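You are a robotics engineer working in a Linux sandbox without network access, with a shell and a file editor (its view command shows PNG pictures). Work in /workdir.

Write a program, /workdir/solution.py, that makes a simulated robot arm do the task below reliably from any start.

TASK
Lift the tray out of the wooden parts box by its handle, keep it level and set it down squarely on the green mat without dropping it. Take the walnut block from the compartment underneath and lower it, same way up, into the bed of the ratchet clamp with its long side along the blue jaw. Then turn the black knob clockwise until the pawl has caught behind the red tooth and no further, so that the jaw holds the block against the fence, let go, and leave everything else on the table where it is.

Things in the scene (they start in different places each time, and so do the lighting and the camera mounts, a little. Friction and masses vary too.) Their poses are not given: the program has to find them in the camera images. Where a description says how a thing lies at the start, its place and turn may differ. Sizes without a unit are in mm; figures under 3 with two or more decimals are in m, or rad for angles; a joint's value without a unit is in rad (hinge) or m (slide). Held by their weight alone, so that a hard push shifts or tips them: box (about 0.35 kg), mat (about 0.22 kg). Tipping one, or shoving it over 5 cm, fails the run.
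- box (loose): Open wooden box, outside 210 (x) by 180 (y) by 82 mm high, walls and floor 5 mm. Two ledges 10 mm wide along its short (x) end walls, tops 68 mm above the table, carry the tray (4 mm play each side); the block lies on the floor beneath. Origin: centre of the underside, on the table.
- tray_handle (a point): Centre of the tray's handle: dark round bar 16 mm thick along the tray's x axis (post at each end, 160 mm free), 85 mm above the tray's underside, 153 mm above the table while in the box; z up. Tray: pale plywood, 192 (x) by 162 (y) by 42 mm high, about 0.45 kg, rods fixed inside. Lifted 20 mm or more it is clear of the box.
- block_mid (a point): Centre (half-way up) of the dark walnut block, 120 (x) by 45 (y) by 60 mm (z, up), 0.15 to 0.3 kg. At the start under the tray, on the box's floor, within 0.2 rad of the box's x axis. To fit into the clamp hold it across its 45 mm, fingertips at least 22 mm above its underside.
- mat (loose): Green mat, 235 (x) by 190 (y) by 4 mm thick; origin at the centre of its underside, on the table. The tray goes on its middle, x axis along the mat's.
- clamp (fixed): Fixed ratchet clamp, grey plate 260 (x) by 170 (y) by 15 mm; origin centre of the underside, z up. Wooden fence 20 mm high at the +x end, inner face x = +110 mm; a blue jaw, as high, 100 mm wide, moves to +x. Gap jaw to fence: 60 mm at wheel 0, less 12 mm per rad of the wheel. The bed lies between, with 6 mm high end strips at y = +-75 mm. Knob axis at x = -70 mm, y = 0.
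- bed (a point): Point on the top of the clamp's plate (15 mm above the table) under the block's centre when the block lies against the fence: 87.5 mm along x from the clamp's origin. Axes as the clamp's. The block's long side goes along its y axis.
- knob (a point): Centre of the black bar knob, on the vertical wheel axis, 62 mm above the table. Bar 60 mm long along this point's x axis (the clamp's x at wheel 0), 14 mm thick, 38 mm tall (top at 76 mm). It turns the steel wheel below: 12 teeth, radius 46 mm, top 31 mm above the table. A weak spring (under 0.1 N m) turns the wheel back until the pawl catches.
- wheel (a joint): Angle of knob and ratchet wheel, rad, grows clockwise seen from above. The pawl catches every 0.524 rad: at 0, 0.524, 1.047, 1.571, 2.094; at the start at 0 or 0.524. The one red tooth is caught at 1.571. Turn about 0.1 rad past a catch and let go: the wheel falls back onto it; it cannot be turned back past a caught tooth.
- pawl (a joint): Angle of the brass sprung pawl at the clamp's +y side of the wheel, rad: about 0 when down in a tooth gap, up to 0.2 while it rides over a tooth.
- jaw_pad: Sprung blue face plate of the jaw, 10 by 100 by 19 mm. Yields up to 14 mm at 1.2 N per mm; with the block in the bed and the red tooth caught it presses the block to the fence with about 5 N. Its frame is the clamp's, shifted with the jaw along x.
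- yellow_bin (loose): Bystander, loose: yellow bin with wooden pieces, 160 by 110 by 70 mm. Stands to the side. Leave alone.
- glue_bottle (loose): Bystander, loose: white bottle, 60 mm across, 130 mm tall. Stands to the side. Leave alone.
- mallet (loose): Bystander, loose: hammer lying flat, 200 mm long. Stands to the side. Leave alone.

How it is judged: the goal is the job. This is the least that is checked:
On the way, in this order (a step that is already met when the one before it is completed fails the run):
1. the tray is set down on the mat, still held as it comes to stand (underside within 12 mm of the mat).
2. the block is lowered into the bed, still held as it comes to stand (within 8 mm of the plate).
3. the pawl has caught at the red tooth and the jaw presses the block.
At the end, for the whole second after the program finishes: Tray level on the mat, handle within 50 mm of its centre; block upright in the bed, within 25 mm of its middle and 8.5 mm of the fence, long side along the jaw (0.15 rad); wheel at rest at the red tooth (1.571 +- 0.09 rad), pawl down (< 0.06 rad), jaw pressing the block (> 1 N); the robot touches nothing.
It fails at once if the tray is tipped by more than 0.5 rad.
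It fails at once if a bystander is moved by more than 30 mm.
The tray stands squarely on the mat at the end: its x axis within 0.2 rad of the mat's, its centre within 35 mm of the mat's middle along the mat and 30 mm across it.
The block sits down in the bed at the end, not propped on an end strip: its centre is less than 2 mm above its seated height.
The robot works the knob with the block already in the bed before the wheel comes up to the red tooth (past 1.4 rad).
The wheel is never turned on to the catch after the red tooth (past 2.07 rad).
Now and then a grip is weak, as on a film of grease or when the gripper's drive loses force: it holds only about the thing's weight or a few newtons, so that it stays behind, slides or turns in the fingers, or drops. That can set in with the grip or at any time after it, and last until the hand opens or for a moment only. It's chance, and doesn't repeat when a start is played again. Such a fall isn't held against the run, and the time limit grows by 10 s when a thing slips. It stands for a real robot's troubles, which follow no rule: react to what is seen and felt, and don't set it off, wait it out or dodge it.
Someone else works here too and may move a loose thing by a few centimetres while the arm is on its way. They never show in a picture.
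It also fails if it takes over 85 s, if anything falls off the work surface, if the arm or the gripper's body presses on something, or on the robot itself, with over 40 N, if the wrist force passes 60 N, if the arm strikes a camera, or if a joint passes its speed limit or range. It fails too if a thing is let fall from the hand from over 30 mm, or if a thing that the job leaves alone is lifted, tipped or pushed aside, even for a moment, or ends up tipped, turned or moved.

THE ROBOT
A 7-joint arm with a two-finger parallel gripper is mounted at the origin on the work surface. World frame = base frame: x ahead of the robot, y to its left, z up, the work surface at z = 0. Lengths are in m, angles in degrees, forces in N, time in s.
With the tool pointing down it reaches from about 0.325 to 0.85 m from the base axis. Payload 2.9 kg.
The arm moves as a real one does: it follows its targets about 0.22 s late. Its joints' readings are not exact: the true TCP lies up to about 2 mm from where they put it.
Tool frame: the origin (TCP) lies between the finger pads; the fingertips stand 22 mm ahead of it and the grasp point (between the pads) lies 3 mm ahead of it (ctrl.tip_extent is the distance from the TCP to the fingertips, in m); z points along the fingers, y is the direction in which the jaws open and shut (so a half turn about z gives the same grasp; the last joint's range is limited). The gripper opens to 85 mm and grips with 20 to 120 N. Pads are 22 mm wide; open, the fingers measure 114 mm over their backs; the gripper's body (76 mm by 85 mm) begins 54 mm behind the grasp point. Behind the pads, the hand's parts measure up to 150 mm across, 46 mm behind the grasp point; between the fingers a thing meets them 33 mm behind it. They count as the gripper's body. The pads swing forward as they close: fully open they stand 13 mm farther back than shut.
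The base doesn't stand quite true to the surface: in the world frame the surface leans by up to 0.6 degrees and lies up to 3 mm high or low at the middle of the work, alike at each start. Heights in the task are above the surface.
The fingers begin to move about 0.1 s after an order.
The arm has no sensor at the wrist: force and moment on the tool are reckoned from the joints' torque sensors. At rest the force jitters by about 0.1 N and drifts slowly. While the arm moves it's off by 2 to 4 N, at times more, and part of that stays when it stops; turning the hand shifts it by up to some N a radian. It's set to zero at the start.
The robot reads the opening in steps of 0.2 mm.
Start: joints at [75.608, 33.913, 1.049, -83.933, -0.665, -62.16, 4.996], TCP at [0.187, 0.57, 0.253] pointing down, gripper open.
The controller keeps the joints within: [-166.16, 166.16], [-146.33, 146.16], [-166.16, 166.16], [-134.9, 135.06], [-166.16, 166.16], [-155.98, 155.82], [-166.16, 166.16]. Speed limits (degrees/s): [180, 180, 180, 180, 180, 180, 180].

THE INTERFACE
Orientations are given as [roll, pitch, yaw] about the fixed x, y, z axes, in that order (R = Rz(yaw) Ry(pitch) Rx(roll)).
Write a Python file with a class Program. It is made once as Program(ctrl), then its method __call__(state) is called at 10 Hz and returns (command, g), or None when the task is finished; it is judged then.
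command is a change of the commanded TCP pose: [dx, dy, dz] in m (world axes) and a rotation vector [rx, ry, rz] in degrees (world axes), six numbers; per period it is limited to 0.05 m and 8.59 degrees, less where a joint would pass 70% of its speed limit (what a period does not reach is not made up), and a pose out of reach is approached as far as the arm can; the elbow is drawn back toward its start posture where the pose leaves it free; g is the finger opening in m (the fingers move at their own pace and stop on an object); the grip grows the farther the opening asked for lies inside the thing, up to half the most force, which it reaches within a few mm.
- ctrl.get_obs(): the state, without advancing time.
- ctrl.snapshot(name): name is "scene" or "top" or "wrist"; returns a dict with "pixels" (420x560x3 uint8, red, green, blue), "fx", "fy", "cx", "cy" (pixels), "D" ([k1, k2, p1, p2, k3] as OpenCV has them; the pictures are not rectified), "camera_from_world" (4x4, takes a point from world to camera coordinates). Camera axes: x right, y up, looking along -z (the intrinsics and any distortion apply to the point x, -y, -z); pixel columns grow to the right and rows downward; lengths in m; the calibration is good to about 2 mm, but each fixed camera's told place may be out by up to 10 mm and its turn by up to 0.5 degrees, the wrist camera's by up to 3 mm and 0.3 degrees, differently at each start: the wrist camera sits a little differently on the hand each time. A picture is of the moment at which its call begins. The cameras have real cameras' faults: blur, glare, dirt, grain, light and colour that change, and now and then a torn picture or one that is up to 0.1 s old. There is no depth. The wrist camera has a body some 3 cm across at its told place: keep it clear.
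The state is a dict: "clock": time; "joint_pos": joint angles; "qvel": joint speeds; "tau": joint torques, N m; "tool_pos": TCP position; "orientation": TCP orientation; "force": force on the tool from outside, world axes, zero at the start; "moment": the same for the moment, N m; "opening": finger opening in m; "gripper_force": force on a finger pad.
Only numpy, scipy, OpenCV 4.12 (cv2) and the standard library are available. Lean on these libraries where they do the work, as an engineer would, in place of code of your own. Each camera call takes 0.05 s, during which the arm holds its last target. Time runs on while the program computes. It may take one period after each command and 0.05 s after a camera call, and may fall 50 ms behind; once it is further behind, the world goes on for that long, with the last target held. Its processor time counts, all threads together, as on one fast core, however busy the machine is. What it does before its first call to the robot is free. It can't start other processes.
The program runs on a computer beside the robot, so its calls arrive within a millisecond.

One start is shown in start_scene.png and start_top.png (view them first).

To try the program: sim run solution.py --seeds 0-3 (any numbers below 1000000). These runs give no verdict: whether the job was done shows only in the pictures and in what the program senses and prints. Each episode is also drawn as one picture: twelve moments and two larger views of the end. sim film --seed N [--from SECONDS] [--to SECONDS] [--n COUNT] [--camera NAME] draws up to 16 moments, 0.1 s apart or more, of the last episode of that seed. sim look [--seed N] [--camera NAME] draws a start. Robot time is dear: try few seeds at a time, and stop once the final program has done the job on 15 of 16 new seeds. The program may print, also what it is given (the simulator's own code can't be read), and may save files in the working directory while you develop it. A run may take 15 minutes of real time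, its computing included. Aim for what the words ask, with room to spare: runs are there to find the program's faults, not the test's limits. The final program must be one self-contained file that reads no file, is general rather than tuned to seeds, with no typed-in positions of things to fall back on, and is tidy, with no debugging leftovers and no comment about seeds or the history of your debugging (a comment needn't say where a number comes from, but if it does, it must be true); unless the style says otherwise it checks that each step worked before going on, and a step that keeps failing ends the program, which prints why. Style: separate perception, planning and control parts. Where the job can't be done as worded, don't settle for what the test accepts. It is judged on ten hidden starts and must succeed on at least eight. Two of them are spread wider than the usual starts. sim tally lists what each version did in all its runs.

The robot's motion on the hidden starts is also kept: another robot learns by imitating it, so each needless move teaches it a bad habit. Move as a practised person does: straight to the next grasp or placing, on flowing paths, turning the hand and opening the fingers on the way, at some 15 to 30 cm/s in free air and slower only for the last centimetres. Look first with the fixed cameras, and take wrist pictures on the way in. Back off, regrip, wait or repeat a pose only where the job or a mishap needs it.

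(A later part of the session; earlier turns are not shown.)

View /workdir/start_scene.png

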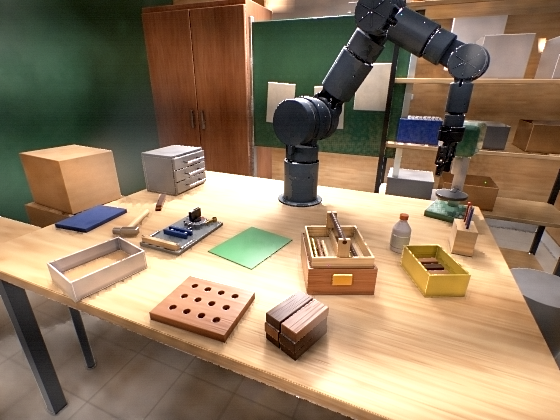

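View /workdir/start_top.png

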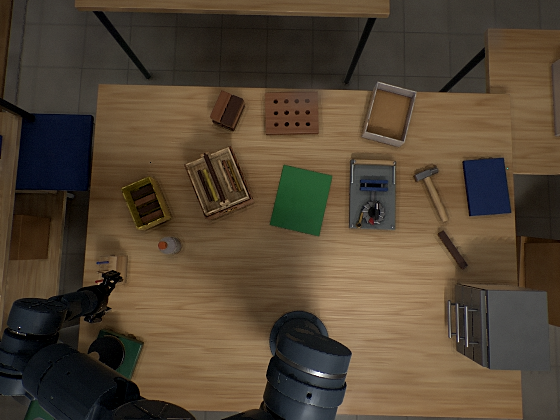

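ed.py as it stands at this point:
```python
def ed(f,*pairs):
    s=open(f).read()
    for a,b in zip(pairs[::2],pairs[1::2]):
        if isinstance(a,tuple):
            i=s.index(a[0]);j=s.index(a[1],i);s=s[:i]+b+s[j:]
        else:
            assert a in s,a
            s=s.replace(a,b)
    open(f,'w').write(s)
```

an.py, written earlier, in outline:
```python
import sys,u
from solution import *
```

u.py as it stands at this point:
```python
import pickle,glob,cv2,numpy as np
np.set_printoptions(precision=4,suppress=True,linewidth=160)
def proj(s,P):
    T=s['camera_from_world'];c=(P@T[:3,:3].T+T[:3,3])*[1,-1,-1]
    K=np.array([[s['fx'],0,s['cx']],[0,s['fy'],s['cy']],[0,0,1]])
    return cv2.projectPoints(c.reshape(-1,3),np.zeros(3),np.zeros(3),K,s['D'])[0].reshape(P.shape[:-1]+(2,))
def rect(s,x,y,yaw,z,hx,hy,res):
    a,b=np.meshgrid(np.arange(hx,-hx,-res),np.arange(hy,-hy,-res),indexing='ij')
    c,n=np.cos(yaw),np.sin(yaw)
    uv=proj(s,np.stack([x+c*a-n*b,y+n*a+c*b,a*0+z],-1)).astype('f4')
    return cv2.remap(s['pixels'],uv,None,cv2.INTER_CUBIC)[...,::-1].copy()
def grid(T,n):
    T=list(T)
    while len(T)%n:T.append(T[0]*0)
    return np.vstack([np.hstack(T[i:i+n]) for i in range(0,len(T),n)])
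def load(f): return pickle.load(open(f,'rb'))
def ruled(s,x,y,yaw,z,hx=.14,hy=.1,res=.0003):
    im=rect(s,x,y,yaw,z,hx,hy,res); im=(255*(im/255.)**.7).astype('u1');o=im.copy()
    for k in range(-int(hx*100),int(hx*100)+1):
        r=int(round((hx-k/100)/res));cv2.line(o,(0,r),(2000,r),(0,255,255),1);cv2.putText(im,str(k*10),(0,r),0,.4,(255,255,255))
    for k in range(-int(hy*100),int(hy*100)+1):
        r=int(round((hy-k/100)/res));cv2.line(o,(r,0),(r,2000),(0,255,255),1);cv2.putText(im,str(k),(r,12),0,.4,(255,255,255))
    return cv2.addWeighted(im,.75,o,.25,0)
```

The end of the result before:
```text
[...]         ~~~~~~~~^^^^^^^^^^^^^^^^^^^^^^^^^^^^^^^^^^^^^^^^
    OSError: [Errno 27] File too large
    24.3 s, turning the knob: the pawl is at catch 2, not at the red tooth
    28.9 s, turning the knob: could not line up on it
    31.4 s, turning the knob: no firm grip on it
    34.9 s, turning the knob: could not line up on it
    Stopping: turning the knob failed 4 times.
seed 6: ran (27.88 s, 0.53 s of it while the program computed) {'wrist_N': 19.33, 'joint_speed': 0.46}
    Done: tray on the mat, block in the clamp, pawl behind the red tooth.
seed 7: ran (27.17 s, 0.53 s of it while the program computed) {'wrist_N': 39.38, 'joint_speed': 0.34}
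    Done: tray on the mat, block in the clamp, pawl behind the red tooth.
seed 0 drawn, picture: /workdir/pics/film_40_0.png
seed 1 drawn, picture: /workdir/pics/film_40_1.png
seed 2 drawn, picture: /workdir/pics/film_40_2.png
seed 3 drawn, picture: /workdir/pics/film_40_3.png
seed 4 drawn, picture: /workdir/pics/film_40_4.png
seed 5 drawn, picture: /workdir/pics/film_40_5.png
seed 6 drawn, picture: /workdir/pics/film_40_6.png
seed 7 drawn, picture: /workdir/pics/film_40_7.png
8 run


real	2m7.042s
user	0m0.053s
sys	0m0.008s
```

```bash
cd /workdir; ls -la d | head -20; rm d/r[0-9]*; python3 - <<'E'
from ed import ed
ed('dbg.py',"            _pk.dump(","            for p in _L['pic']: p[2]['pixels']=cv2.imencode('.jpg',p[2]['pixels'],[cv2.IMWRITE_JPEG_QUALITY,95,cv2.IMWRITE_JPEG_SAMPLING_FACTOR,cv2.IMWRITE_JPEG_SAMPLING_FACTOR_444])[1]\n            _pk.dump(")
ed('u.py',"def load(f): return pickle.load(open(f,'rb'))","""def load(f):
    L=pickle.load(open(f,'rb'))
    if isinstance(L,dict) and 'pic' in L:
        for p in L['pic']:
            if p[2]['pixels'].ndim<3:p[2]['pixels']=cv2.imdecode(p[2]['pixels'],1)
    return L""")
E
sim film --seed 3 --from 13.2 --to 15.4 --n 12 --camera wrist; sim film --seed 2 --from 15.5 --to 34 --n 16 --camera wrist
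cat > ov.py <<'E'
from an import *
O=[]
for sd in sys.argv[2:]:
    L=u.load(f'd/run{sd}.pkl')
    for key,back in eval(sys.argv[1]):
        t=[r['st']['clock'] for r in L['st'] if key in r['ph']][0]-back
        i,n,f,ih,e=[f for f in L['fit'] if L['pic'][f[0]][1]['clock']<=t and not f[3]][-1]
        c,o,s=L['pic'][i];v=View(s,blur=1.);v.eye=e;im=np.nan_to_num(np.exp(v.image)-12,nan=90).clip(0,255)[...,::-1].astype('u1').copy()
        v.hide(finger_solids(o['opening']),hand_pose(o),.0015)
        P,N,T=v.outline(M[n],f[0]);px=v.project(to_world(f[0],P));off,st,vis=v.nearest_edges(px,N,T,v.gain(M[n],f[0]),4)
        for q,nn,a,b,w in zip(px,N,off,st,vis): cv2.circle(im,tuple(np.rint(q).astype(int).tolist()),1,(128,128,128) if not w else (0,0,255) if b<.5 else (0,255,0) if abs(a)<1.3 else (255,0,255),-1)
        cv2.putText(im,f"{sd} {o['clock']:.2f} {f[1]:.2f}",(5,410),0,.6,(255,255,255),2);O.append(im)
cv2.imwrite('a.png',u.grid(O,3))
E
python3 ov.py "[('tray/pick/close',.8),('block/pick/close',.9),('knob/close',.7)]" 1 4 6 7
```

View /workdir/a.png

```text
total 745512
drwxr-xr-x 2 agent agent     4096 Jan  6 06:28 .
drwxr-xr-x 4 agent agent     4096 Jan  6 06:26 ..
-rw-r--r-- 1 agent agent 46760425 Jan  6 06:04 ex.pkl
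-rw-r--r-- 1 agent agent 11452516 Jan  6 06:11 ex2.pkl
-rw-r--r-- 1 agent agent 67108864 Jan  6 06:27 run0.pkl
-rw-r--r-- 1 agent agent 63136957 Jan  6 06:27 run1.pkl
-rw-r--r-- 1 agent agent 63123420 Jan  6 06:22 run11.pkl
-rw-r--r-- 1 agent agent 65966867 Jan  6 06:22 run12.pkl
-rw-r--r-- 1 agent agent 67108864 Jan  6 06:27 run2.pkl
-rw-r--r-- 1 agent agent 67108864 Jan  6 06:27 run3.pkl
-rw-r--r-- 1 agent agent 60288703 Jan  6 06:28 run4.pkl
-rw-r--r-- 1 agent agent 67108864 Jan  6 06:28 run5.pkl
-rw-r--r-- 1 agent agent 63158586 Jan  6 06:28 run6.pkl
-rw-r--r-- 1 agent agent 64563675 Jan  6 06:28 run7.pkl
-rw-r--r-- 1 agent agent  3530506 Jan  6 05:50 s00.pkl
-rw-r--r-- 1 agent agent  3530506 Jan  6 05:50 s01.pkl
-rw-r--r-- 1 agent agent  3530506 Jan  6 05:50 s02.pkl
-rw-r--r-- 1 agent agent  3530506 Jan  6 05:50 s03.pkl
-rw-r--r-- 1 agent agent  3530506 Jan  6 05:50 s04.pkl
picture: /workdir/pics/part_0_3.png
picture: /workdir/pics/part_1_2.png
rm: cannot remove 'd/r[0-9]*': No such file or directory
```

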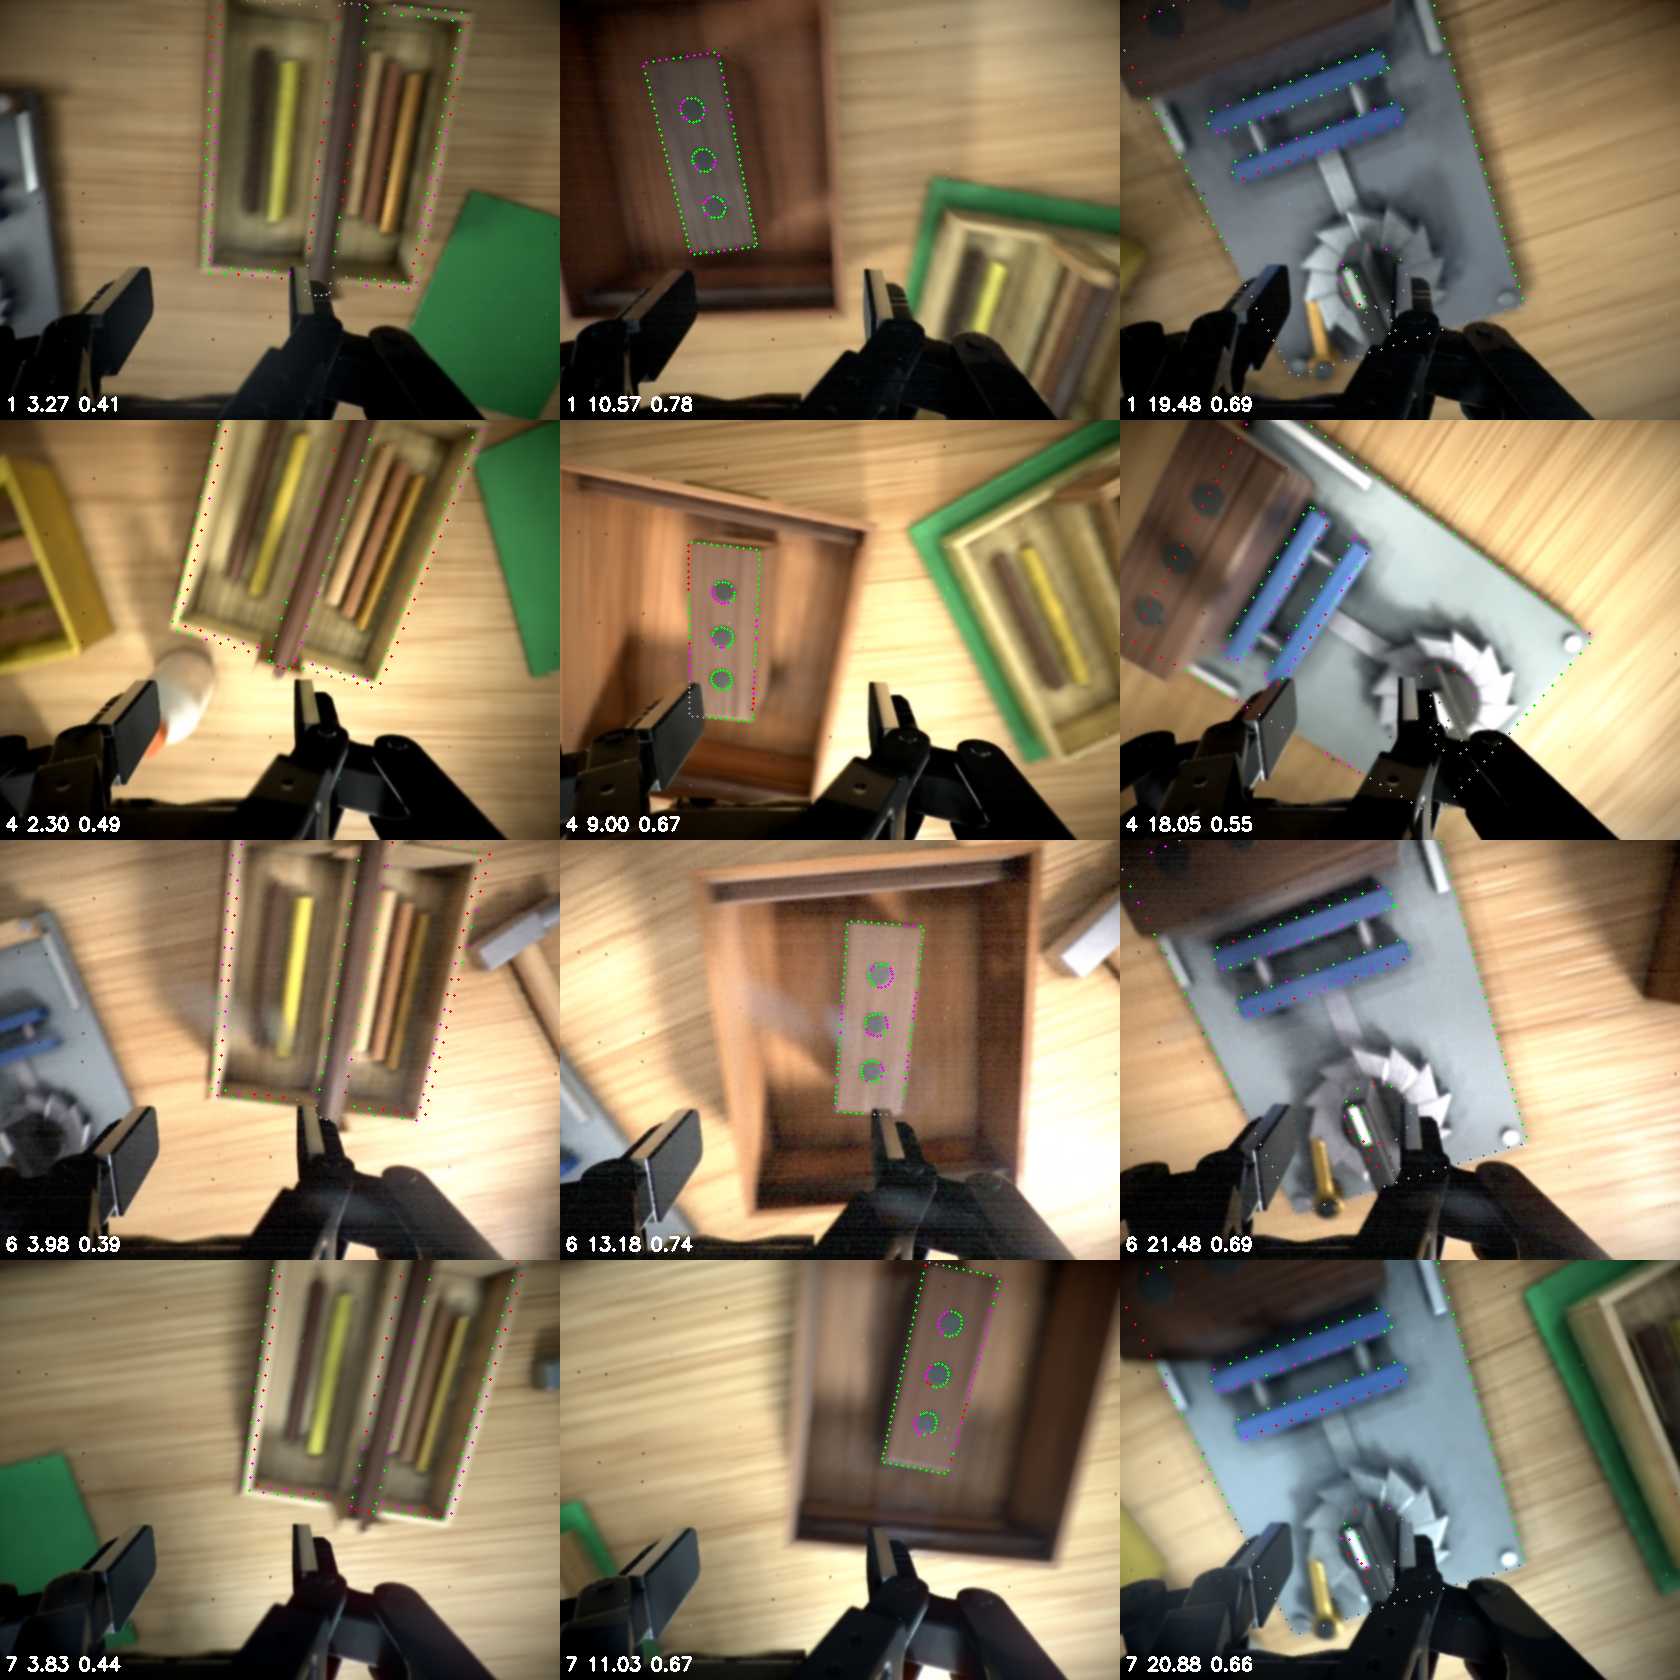

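View /workdir/pics/part_0_3.png

View /workdir/pics/part_1_2.png

```bash
cd /workdir; cat > salv.py <<'E'
import pickle
for n in (0,2,3,5):
    U=pickle._Unpickler(open(f'd/run{n}.pkl','rb'))
    try:U.load();continue
    except Exception as e: pass
    st=[x for m in U.metastack for x in m if isinstance(x,list) and x and isinstance(x[0],dict) and 'ph' in x[0]][0]
    pics=[x for m in U.metastack for x in m if isinstance(x,tuple) and len(x)==3 and isinstance(x[0],str)]
    pickle.dump(dict(st=st,pic=pics,fit=[],srch=[]),open(f'd/run{n}.pkl','wb'));print(n,len(st),len(pics),pics[-1][1]['clock'])
E
python3 salv.py; python3 an.py s 3 12 14.6; echo; python3 an.py s 2 14.5 17.5; echo; python3 an.py s 5 19.5 24.5; python3 -c "
from an import *
for n in (0,2,5):
  L=u.load(f'd/run{n}.pkl');v=None
  for r in L['st']:
    if v is None or (v!=r['votes']).any(): print(n,round(r['st']['clock'],1),r['votes'].round(2),mm(r['clamp']))
    v=r['votes']
"
```

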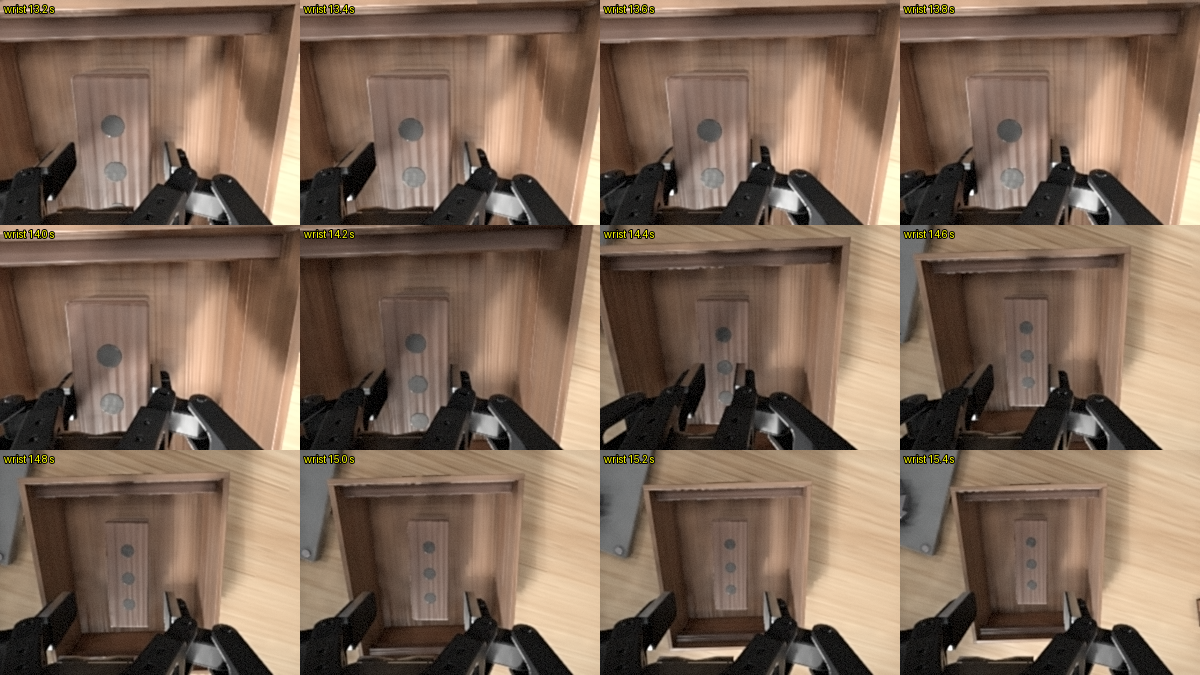

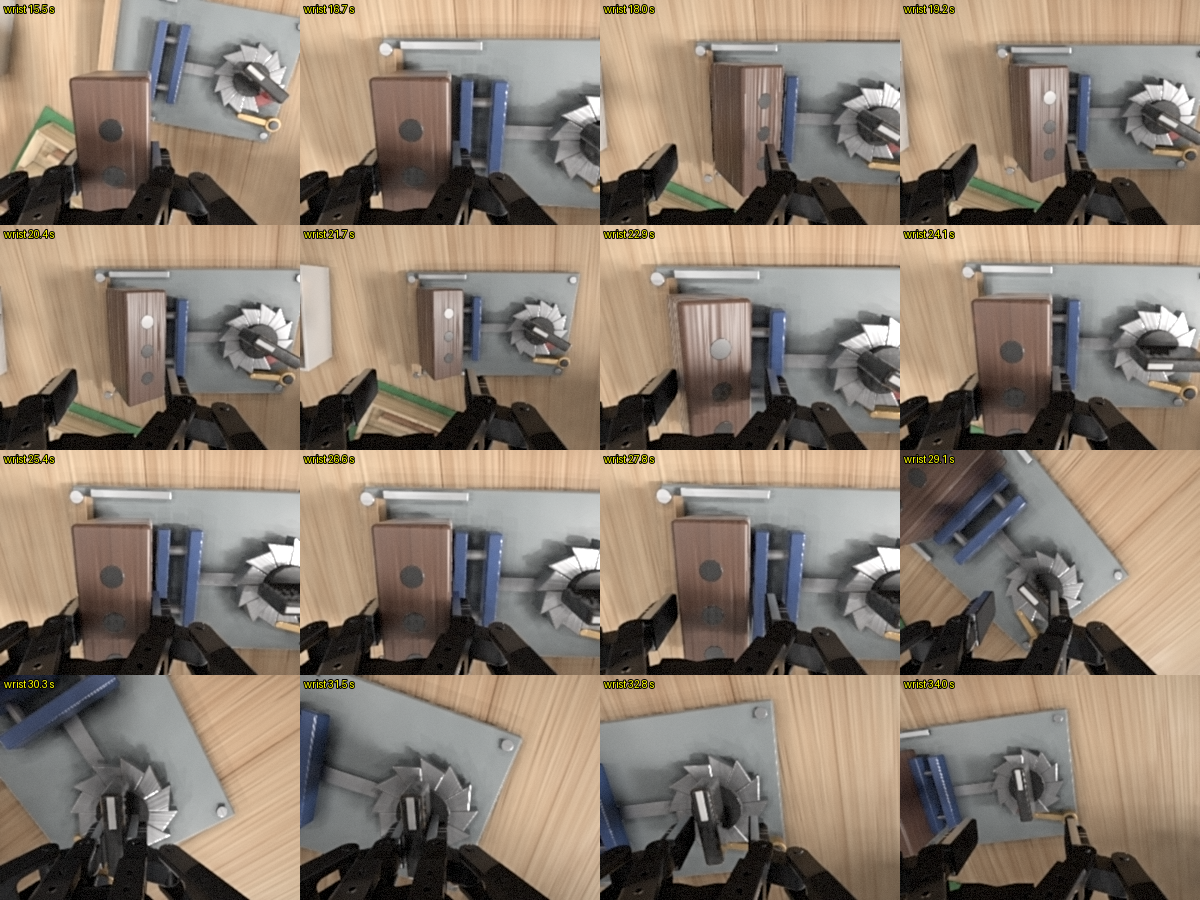

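```text
0 265 94 22.775
2 279 94 20.1667
3 186 94 22.075
5 273 94 25.2583
12.12 _block/pick/travel [456.6 -189.9 121.4 311] [462.6 -132.1 182.8 298] [-1 -1 -3] o66.0 g0 c20 -
12.28 _block/pick/travel [456.2 -190.9 106.4 318] [456.7 -160.9 163.5 303] [-1 -2 -3] o66.0 g0 c18 -
12.43 _block/pick/travel [455.7 -190.4 91.4 318] [456.5 -180.7 142.0 305] [-1 -3 -2] o66.0 g0 c20 -
12.57 _block/pick/travel [455.6 -190.2 76.4 318] [458.0 -188.7 120.1 313] [ 1  0 -3] o66.0 g0 c18 -
12.72 _block/pick/travel [455.3 -189.7 61.4 310] [461.2 -191.8 102.9 321] [ 0 -3 -2] o66.0 g0 c19 -
12.88 _block/pick/travel [455.3 -189.6 48.0 309] [460.6 -191.4 86.7 320] [ 0 -2 -3] o66.0 g0 c20 -
13.03 _block/pick/travel [455.3 -189.6 46.0 310] [458.2 -190.5 70.5 315] [ 0 -1 -1] o66.0 g0 c24 -
13.18 e_block/pick/close [455.3 -189.6 46.0 310] [457.2 -190.1 56.0 311] [ 1 -2 -2] o66.0 g0 c22 -
13.32 e_block/pick/close [455.3 -189.6 46.0 310] [456.3 -189.9 48.5 310] [ 0 -1 -3] o66.0 g0 c1 -
13.43 e_block/pick/close [455.3 -189.6 46.0 310] [456.9 -190.0 47.5 310] [ 0 -2 -2] o66.0 g0 c1 -
13.53 e_block/pick/close [455.3 -189.6 46.0 310] [457.1 -189.9 47.2 309] [ 0 -1 -2] o53.0 g0 c1 -
13.62 e_block/pick/close [455.3 -189.6 46.0 310] [457.7 -189.9 47.4 309] [ 2 -2 -3] o44.4 g61 c1 -
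13.72 move_block/rise [455.3 -189.6 62.8 310] [457.6 -189.8 47.3 310] [ 1 -1 14] o44.4 g63 c29 [-2.6 0.0 -14.8 2 45 25]
13.93 move_block/rise [455.3 -189.6 89.8 310] [457.0 -189.1 46.4 309] [ 1 -3  2] o44.7 g36 c14 [-2.7 0.0 -14.5 3 51 25]
14.07 move_block/rise [455.3 -189.6 116.8 310] [453.9 -188.9 48.8 308] [ 1  1 -6] o44.7 g31 c16 [-2.7 0.1 -14.5 4 51 22]
14.22 move_block/rise [455.3 -189.6 143.8 310] [450.5 -189.2 72.0 306] [-1 -2 -5] o44.5 g19 c13 [-0.5 0.1 -15.5 4 -2 1]
14.38 lock/back_off/open [455.3 -189.6 143.8 310] [454.8 -189.0 101.1 304] [ 1 -4 -2] o28.7 g0 c1 -
14.47 lock/back_off/open [455.3 -189.6 143.8 310] [454.2 -188.3 118.4 303] [-1 -1 -3] o24.1 g0 c1 -
14.57 lock/back_off/open [455.3 -189.6 143.8 310] [455.6 -189.1 133.8 304] [-2 -2 -2] o37.3 g0 c1 -

14.52 move_block/travel [528.1 -25.4 167.0 -1066] [509.0 78.2 169.8 -803] [-3 -1 -3] o44.4 g62 c13 [-1.0 -1.2 -13.8 -47 34 -1]
14.67 move_block/travel [535.6 -66.8 167.0 -1170] [514.0 36.6 170.9 -908] [-4 -2 -4] o44.4 g62 c14 [-1.0 -1.3 -13.7 -49 34 -0]
14.82 move_block/travel [543.0 -108.1 167.0 -1274] [524.1 -4.2 171.1 -1012] [-3 -3 -3] o44.4 g62 c14 [-1.0 -1.3 -13.7 -51 34 -0]
14.97 move_block/travel [550.5 -149.4 167.0 -1379] [532.2 -45.5 170.9 -1117] [-3  1 -2] o44.4 g62 c14 [-1.1 -1.4 -13.7 -52 38 0]
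15.12 move_block/travel [559.4 -190.5 167.0 -1486] [539.5 -86.6 170.9 -1221] [-4 -2 -4] o44.4 g62 c24 [-1.2 -1.4 -13.8 -55 41 3]
15.27 move_block/travel [566.7 -225.2 167.0 -1581] [546.7 -127.9 170.8 -1326] [-5 -2 -4] o44.4 g62 c27 [-2.0 -1.5 -13.8 -59 63 11]
15.42 move_block/travel [571.7 -249.0 151.3 -1649] [554.7 -169.2 170.8 -1433] [-3  0 -3] o44.4 g62 c25 [-2.0 -1.6 -13.8 -62 63 13]
15.57 move_block/travel [574.2 -261.8 124.3 -1685] [562.3 -205.8 170.1 -1534] [-4  1 -2] o44.4 g62 c24 [-2.0 -1.7 -13.8 -65 63 13]
15.72 move_block/travel [574.4 -262.2 98.7 -1685] [565.1 -232.1 161.2 -1616] [-5  0 -4] o44.4 g62 c25 [-1.9 -1.7 -13.8 -66 63 13]
15.87 move_block/travel [574.4 -262.0 84.1 -1685] [571.0 -253.3 139.8 -1665] [-1  1 -2] o44.4 g62 c22 [-1.8 -1.8 -13.8 -68 61 13]
16.02 move_block/travel [574.6 -261.2 81.7 -1663] [573.0 -263.4 114.3 -1686] [-4 -1 -3] o44.4 g62 c26 [-0.1 -1.9 -13.8 -70 9 -9]
16.17 move_block/travel [575.0 -261.1 81.3 -1658] [578.2 -263.0 95.9 -1684] [-1  0 -2] o44.4 g62 c25 [-0.1 -1.9 -13.7 -71 7 -9]
16.32 e_block/touch_down [574.2 -260.0 79.7 -1659] [576.4 -262.5 85.0 -1674] [-2  1 -2] o44.4 g62 c25 [-0.0 -1.9 -13.8 -71 6 -9]
16.47 e_block/touch_down [574.3 -259.2 78.6 -1659] [576.4 -264.1 79.5 -1669] [-1  0 -2] o44.4 g62 c1 [-0.0 -1.9 -13.8 -71 6 -9]
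16.57 e_block/touch_down [575.0 -260.2 77.5 -1659] [575.1 -262.4 77.2 -1666] [-4  2 -2] o44.4 g62 c1 [-0.0 -1.9 -13.8 -71 6 -9]
16.67 e_block/touch_down [575.3 -261.3 76.4 -1659] [574.7 -260.7 77.5 -1661] [-2  0 -4] o44.4 g62 c1 [-0.0 -1.9 -13.8 -71 6 -9]
16.77 e_block/touch_down [574.9 -261.9 75.3 -1659] [575.3 -259.8 78.1 -1658] [-3 -2 -3] o44.4 g62 c2 [-0.0 -1.9 -13.8 -71 6 -9]
16.87 e_block/touch_down [574.8 -261.8 74.2 -1659] [575.4 -260.0 77.8 -1658] [-3 -2 -3] o44.4 g62 c1 [-0.0 -1.9 -13.8 -71 6 -9]
16.97 e_block/touch_down [575.4 -261.4 73.1 -1659] [574.6 -260.5 76.6 -1659] [-3 -1 -3] o44.4 g62 c1 [-0.0 -1.9 -13.8 -71 6 -9]
17.07 e_block/touch_down [574.9 -260.7 72.0 -1659] [575.4 -261.6 75.5 -1660] [-4  1  1] o44.4 g62 c1 [-0.0 -1.9 -13.8 -71 6 -9]
17.17 e_block/touch_down [574.9 -260.7 77.4 -1659] [575.9 -262.1 75.4 -1660] [-7  3  8] o44.4 g63 c1 [-0.0 -1.9 -13.8 -71 6 -9]
17.27 lock/back_off/open [574.9 -260.7 77.4 -1659] [576.1 -262.2 75.3 -1660] [-8  3 13] o44.4 g64 c1 -
17.37 lock/back_off/open [574.9 -260.7 77.4 -1659] [576.1 -262.2 75.5 -1660] [-4 -1  0] o44.4 g62 c1 -
17.47 lock/back_off/rise [574.9 -260.7 84.4 -1659] [576.1 -261.1 76.4 -1660] [-2  1 -4] o57.4 g0 c1 -

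19.51 turn_knob/travel [509.0 46.3 121.4 -757] [559.8 49.0 123.9 -1119] [ 5 -5  0] o66.0 g0 c19 -
19.66 turn_knob/travel [489.9 44.9 115.1 -625] [539.7 47.4 124.2 -980] [ 4 -4  1] o45.4 g0 c16 -
19.81 turn_knob/travel [477.4 44.0 108.3 -531] [519.8 45.8 124.4 -841] [ 5 -4 -1] o42.0 g0 c19 -
19.96 turn_knob/travel [470.4 43.9 105.9 -475] [500.8 44.2 121.4 -707] [ 4 -4  0] o42.0 g0 c19 -
20.11 turn_knob/travel [468.6 44.0 90.9 -461] [485.3 43.0 115.7 -598] [ 6 -3  1] o42.0 g0 c18 -
20.26 turn_knob/travel [468.2 44.2 75.9 -461] [475.2 42.4 111.3 -522] [ 5 -4  2] o42.0 g0 c18 -
20.41 turn_knob/travel [468.2 44.3 64.5 -461] [475.4 42.9 105.9 -484] [ 5 -4  2] o42.0 g0 c18 -
20.56 turn_knob/close [468.2 44.3 63.9 -461] [473.0 43.6 88.0 -468] [ 5 -2  1] o42.0 g0 c1 -
20.66 turn_knob/close [468.2 44.3 64.4 -461] [471.0 43.5 76.1 -461] [ 4 -1  1] o42.0 g0 c1 -
20.76 turn_knob/close [468.2 44.3 64.4 -461] [469.3 42.9 68.0 -459] [ 5 -3  0] o42.0 g0 c1 -
20.86 turn_knob/close [468.2 44.3 64.4 -461] [468.0 43.2 65.1 -460] [ 4 -3  1] o42.0 g0 c1 -
20.96 turn_knob/close [468.2 44.3 64.4 -461] [467.4 43.4 64.9 -460] [ 4 -4  2] o28.7 g0 c1 -
21.06 turn_knob/close [468.2 44.3 64.4 -461] [467.7 45.1 65.1 -460] [ 7 11  0] o13.8 g8 c1 -
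21.16 turn_knob/twist [468.2 44.3 64.8 -484] [467.7 45.2 65.1 -458] [ 6  3 14] o13.2 g64 c1 -
21.26 turn_knob/twist [468.2 44.3 65.1 -531] [467.7 45.2 65.1 -459] [ 6  4 13] o13.2 g64 c1 -
21.36 turn_knob/twist [468.2 44.3 65.3 -601] [467.7 45.2 65.1 -467] [ 5  4 11] o13.2 g64 c1 -
21.46 turn_knob/twist [468.2 44.4 65.5 -694] [467.7 45.1 65.1 -492] [ 3  4 11] o13.2 g64 c1 -
21.56 turn_knob/twist [468.3 44.4 65.8 -787] [467.7 45.0 65.1 -540] [-2  3 12] o13.2 g64 c1 -
21.66 turn_knob/twist [468.3 44.4 66.0 -881] [467.6 44.9 65.2 -607] [-1  1 10] o13.2 g64 c1 -
21.76 turn_knob/twist [468.4 44.5 66.1 -974] [467.6 44.7 65.2 -689] [-1  3  8] o13.2 g63 c1 -
21.86 turn_knob/twist [468.4 44.5 66.1 -1067] [467.5 44.6 65.2 -777] [0 2 6] o13.2 g63 c1 -
21.96 turn_knob/twist [468.4 44.6 66.1 -1161] [467.4 44.5 65.3 -868] [0 0 7] o13.2 g63 c1 -
22.06 turn_knob/twist [468.5 44.6 66.1 -1254] [467.2 44.4 65.3 -961] [-1  0  7] o13.2 g63 c1 -
22.16 turn_knob/twist [468.5 44.6 66.1 -1347] [467.1 44.3 65.3 -1054] [0 1 6] o13.2 g63 c1 -
22.26 turn_knob/twist [468.5 44.7 66.2 -1438] [467.0 44.2 65.3 -1147] [-2 -1  7] o13.2 g63 c1 -
22.36 turn_knob/twist [468.5 44.7 66.4 -1512] [466.8 44.1 65.3 -1240] [-2 -1 10] o13.2 g63 c1 -
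22.46 turn_knob/twist [468.5 44.7 66.5 -1569] [466.7 44.0 65.4 -1331] [-3 -2  9] o13.2 g63 c1 -
22.56 turn_knob/twist [468.5 44.7 66.7 -1609] [466.6 44.0 65.4 -1414] [-4 -2  9] o13.2 g63 c1 -
22.66 turn_knob/twist [468.4 44.7 66.8 -1633] [466.5 44.0 65.4 -1487] [-3 -1  8] o13.2 g63 c1 -
22.76 turn_knob/twist [468.3 44.6 66.9 -1638] [466.4 44.0 65.4 -1544] [-4 -2  8] o13.2 g63 c1 -
22.86 turn_knob/twist [468.3 44.6 66.9 -1638] [466.3 44.0 65.4 -1585] [-2 -2  4] o13.2 g63 c1 -
22.96 turn_knob/twist [468.3 44.6 66.9 -1638] [466.2 44.0 65.4 -1610] [-4 -3  5] o13.2 g63 c1 -
23.06 turn_knob/open [468.3 44.6 66.9 -1638] [466.2 44.0 65.4 -1624] [-3 -3  3] o13.2 g63 c1 -
23.16 turn_knob/open [468.3 44.6 66.9 -1638] [466.2 44.0 65.4 -1634] [-4 -3  4] o13.2 g63 c1 -
23.26 turn_knob/rise [468.3 44.6 73.9 -1638] [468.4 43.0 65.9 -1640] [ 4 -6  2] o26.5 g0 c1 -
23.36 turn_knob/rise [468.3 44.6 87.9 -1638] [468.3 45.2 64.6 -1635] [ 3 -5  1] o40.9 g0 c1 -
23.46 turn_knob/rise [468.3 44.6 105.9 -1638] [468.8 44.6 65.8 -1636] [ 3 -5 -1] o42.0 g0 c1 -
23.56 turn_knob/rise [468.3 44.6 122.9 -1638] [467.4 44.5 74.0 -1637] [ 3 -5 -2] o42.0 g0 c1 -
23.66 turn_knob/rise [468.3 44.6 134.9 -1638] [466.6 45.6 87.3 -1638] [ 2 -6 -2] o42.0 g0 c1 -
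23.76 turn_knob/rise [468.3 44.6 142.0 -1638] [468.4 43.7 104.7 -1642] [ 5 -6  0] o42.0 g0 c1 -
23.86 turn_knob [468.3 44.6 142.0 -1638] [469.5 43.3 120.4 -1643] [ 2 -5 -1] o42.0 g0 c1 -
23.96 turn_knob [468.3 44.6 142.0 -1638] [470.0 43.5 132.3 -1642] [ 2 -6 -1] o42.0 g0 c11 -
24.11 turn_knob [468.3 44.6 142.0 -1638] [469.9 43.9 139.9 -1640] [ 2 -6  0] o42.0 g0 c11 -
24.26 back_off/open [468.3 44.6 142.0 -1638] [469.2 42.6 141.3 -1641] [ 3 -6 -1] o42.0 g0 c12 -
24.41 back_off/open [468.3 44.6 142.0 -1638] [469.9 42.2 142.6 -1641] [ 2 -5 -1] o42.0 g0 c1 -
0 0.0 [0.3 0.  0.  0.  0. ] [490.5 -260.2 0.0 0 0 47]
0 14.7 [ 0.5   0.03 -0.1  -0.28 -0.  ] [490.8 -259.3 6.8 0 0 64]
0 14.9 [ 0.78  0.09 -0.16 -0.57  0.03] [490.7 -259.0 7.3 0 0 65]
0 15.5 [ 1.09  0.24 -0.2  -0.77  0.14] [490.7 -258.3 7.3 0 0 65]
0 16.1 [ 1.25  0.33 -0.24 -0.82  0.18] [490.3 -257.5 6.6 0 0 59]
0 16.2 [ 1.4   0.41 -0.29 -0.91  0.22] [490.3 -256.9 6.2 0 0 57]
0 19.8 [ 1.6   0.42 -0.36 -1.11  0.12] [490.4 -256.7 6.5 0 0 58]
0 21.1 [ 1.96  0.34 -0.63 -1.3   0.1 ] [490.5 -256.7 6.2 0 0 58]
2 0.0 [0.  0.3 0.  0.  0. ] [497.3 -253.5 0.0 0 0 -103]
2 15.3 [-0.07  0.6  -0.1  -0.17 -0.13] [491.3 -253.2 0.2 0 0 -99]
2 15.4 [-0.14  1.13 -0.26 -0.41 -0.33] [491.2 -253.3 -1.5 0 0 -100]
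2 15.6 [-0.22  1.64 -0.37 -0.66 -0.5 ] [491.0 -253.3 -2.5 0 0 -100]
2 15.7 [-0.3   2.08 -0.49 -0.87 -0.64] [491.0 -253.0 -3.4 0 0 -97]
2 15.9 [-0.44  2.46 -0.59 -0.98 -0.76] [491.0 -252.9 -4.1 0 0 -97]
2 16.0 [-0.53  2.74 -0.64 -1.07 -0.87] [491.0 -252.9 -4.2 0 0 -97]
2 16.2 [-0.57  2.98 -0.72 -1.22 -0.95] [491.4 -252.9 -4.5 0 0 -97]
2 16.3 [-0.6   3.22 -0.76 -1.33 -1.03] [491.4 -252.9 -4.5 0 0 -97]
2 25.0 [-0.61  3.44 -0.81 -1.51 -1.12] [483.8 -252.1 -6.4 0 0 -98]
2 25.2 [-0.64  3.65 -0.83 -1.68 -1.2 ] [483.2 -252.1 -7.2 0 0 -98]
2 25.3 [-0.65  3.87 -0.86 -1.83 -1.28] [483.6 -252.1 -8.0 0 0 -98]
2 25.5 [-0.66  4.09 -0.87 -1.94 -1.37] [483.6 -252.0 -8.0 0 0 -98]
2 28.6 [-0.78  4.46 -0.8  -2.21 -1.63] [483.7 -252.0 -8.0 0 0 -98]
2 28.8 [-0.8   4.82 -0.87 -2.47 -1.86] [485.1 -252.1 -7.8 0 0 -98]
2 28.9 [-0.76  5.16 -0.95 -2.78 -2.05] [485.1 -252.1 -4.7 0 0 -98]
2 29.2 [-0.76  5.44 -1.05 -3.09 -2.24] [484.7 -252.0 -4.7 0 0 -98]
2 29.5 [-0.82  5.71 -1.14 -3.34 -2.39] [484.5 -251.9 -5.2 0 0 -97]
2 33.1 [0. 0. 0. 0. 0.] [484.5 -251.9 -5.2 0 0 -97]
2 33.2 [ 0.01 -0.22  0.03 -0.09  0.15] [484.5 -251.9 -5.2 0 0 -97]
2 33.3 [ 0.05 -0.46  0.07 -0.13  0.32] [484.5 -251.9 -5.2 0 0 -97]
2 33.5 [ 0.09 -0.69  0.1  -0.17  0.48] [484.5 -251.9 -5.2 0 0 -97]
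5 0.0 [0.  0.3 0.  0.  0. ] [536.3 49.6 0.0 0 0 50]
5 14.3 [-0.09  0.7  -0.14 -0.28 -0.18] [540.5 46.3 -3.4 0 0 71]
5 14.4 [-0.11  1.19 -0.35 -0.56 -0.37] [540.5 47.0 -3.0 0 0 70]
5 14.6 [-0.15  1.7  -0.54 -0.84 -0.58] [539.9 47.1 -2.8 0 0 71]
5 14.7 [-0.18  2.25 -0.73 -1.14 -0.77] [539.4 47.9 -2.8 0 0 64]
5 14.9 [-0.25  2.93 -0.9  -1.46 -0.96] [538.2 47.9 -3.5 0 0 62]
5 15.0 [-0.34  3.57 -1.05 -1.77 -1.16] [537.7 47.5 -3.7 0 0 62]
5 15.2 [-0.41  4.13 -1.2  -2.02 -1.34] [537.4 47.3 -3.8 0 0 62]
5 15.3 [-0.49  4.66 -1.33 -2.24 -1.48] [536.9 47.2 -3.8 0 0 62]
5 15.5 [-0.57  5.19 -1.47 -2.43 -1.59] [536.4 47.0 -4.1 0 0 63]
5 15.6 [-0.67  5.65 -1.59 -2.62 -1.68] [535.7 47.0 -4.2 0 0 65]
5 15.8 [-0.81  6.08 -1.64 -2.73 -1.81] [535.1 47.2 -4.3 0 0 65]
5 15.9 [-0.95  6.45 -1.66 -2.84 -1.91] [534.6 47.4 -4.3 0 0 66]
5 16.1 [-1.06  6.84 -1.66 -2.99 -2.  ] [534.5 47.7 -3.6 0 0 66]
5 18.9 [-1.18  7.3  -1.64 -3.13 -2.26] [534.5 47.8 -3.6 0 0 67]
5 19.1 [-1.32  7.8  -1.56 -3.29 -2.55] [534.5 47.8 -3.6 0 0 66]
5 19.4 [-1.54  8.36 -1.26 -3.53 -2.84] [534.8 47.7 -3.6 0 0 66]
5 19.5 [-1.68  8.91 -0.98 -3.79 -3.06] [535.6 47.7 -3.6 0 0 65]
5 19.8 [-1.59  9.4  -1.01 -4.07 -3.2 ] [537.8 47.7 -2.1 0 0 63]
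5 20.0 [-1.48  9.91 -1.11 -4.37 -3.35] [538.5 48.2 -2.1 0 0 63]
5 20.1 [-1.43 10.45 -1.25 -4.63 -3.52] [538.5 48.4 -2.5 0 0 63]
5 20.3 [-1.54 11.   -1.27 -4.85 -3.71] [538.0 48.6 -3.5 0 0 63]
5 20.4 [-1.66 11.55 -1.28 -5.06 -3.87] [538.0 48.7 -3.6 0 0 63]
5 23.9 [0. 0. 0. 0. 0.] [538.0 48.7 -3.6 0 0 63]
5 24.0 [ 0.04 -0.03  0.2   0.11 -0.06] [538.0 48.7 -3.6 0 0 63]
5 24.1 [ 0.09 -0.07  0.43  0.22 -0.13] [538.0 48.7 -3.6 0 0 63]
5 24.3 [ 0.12 -0.1   0.66  0.32 -0.22] [538.0 48.7 -3.6 0 0 63]
5 25.3 [ 0.05 -0.17  0.92  0.6  -0.34] [538.0 48.7 -3.6 0 0 63]
5 25.4 [-0.03 -0.25  1.16  0.84 -0.53] [535.6 47.9 -0.3 0 0 64]
5 25.9 [-0.11 -0.35  1.42  1.16 -0.67] [535.6 47.8 -0.3 0 0 64]
5 29.7 [-0.26 -0.49  1.67  1.52 -0.84] [537.1 47.7 -0.7 0 0 59]
```

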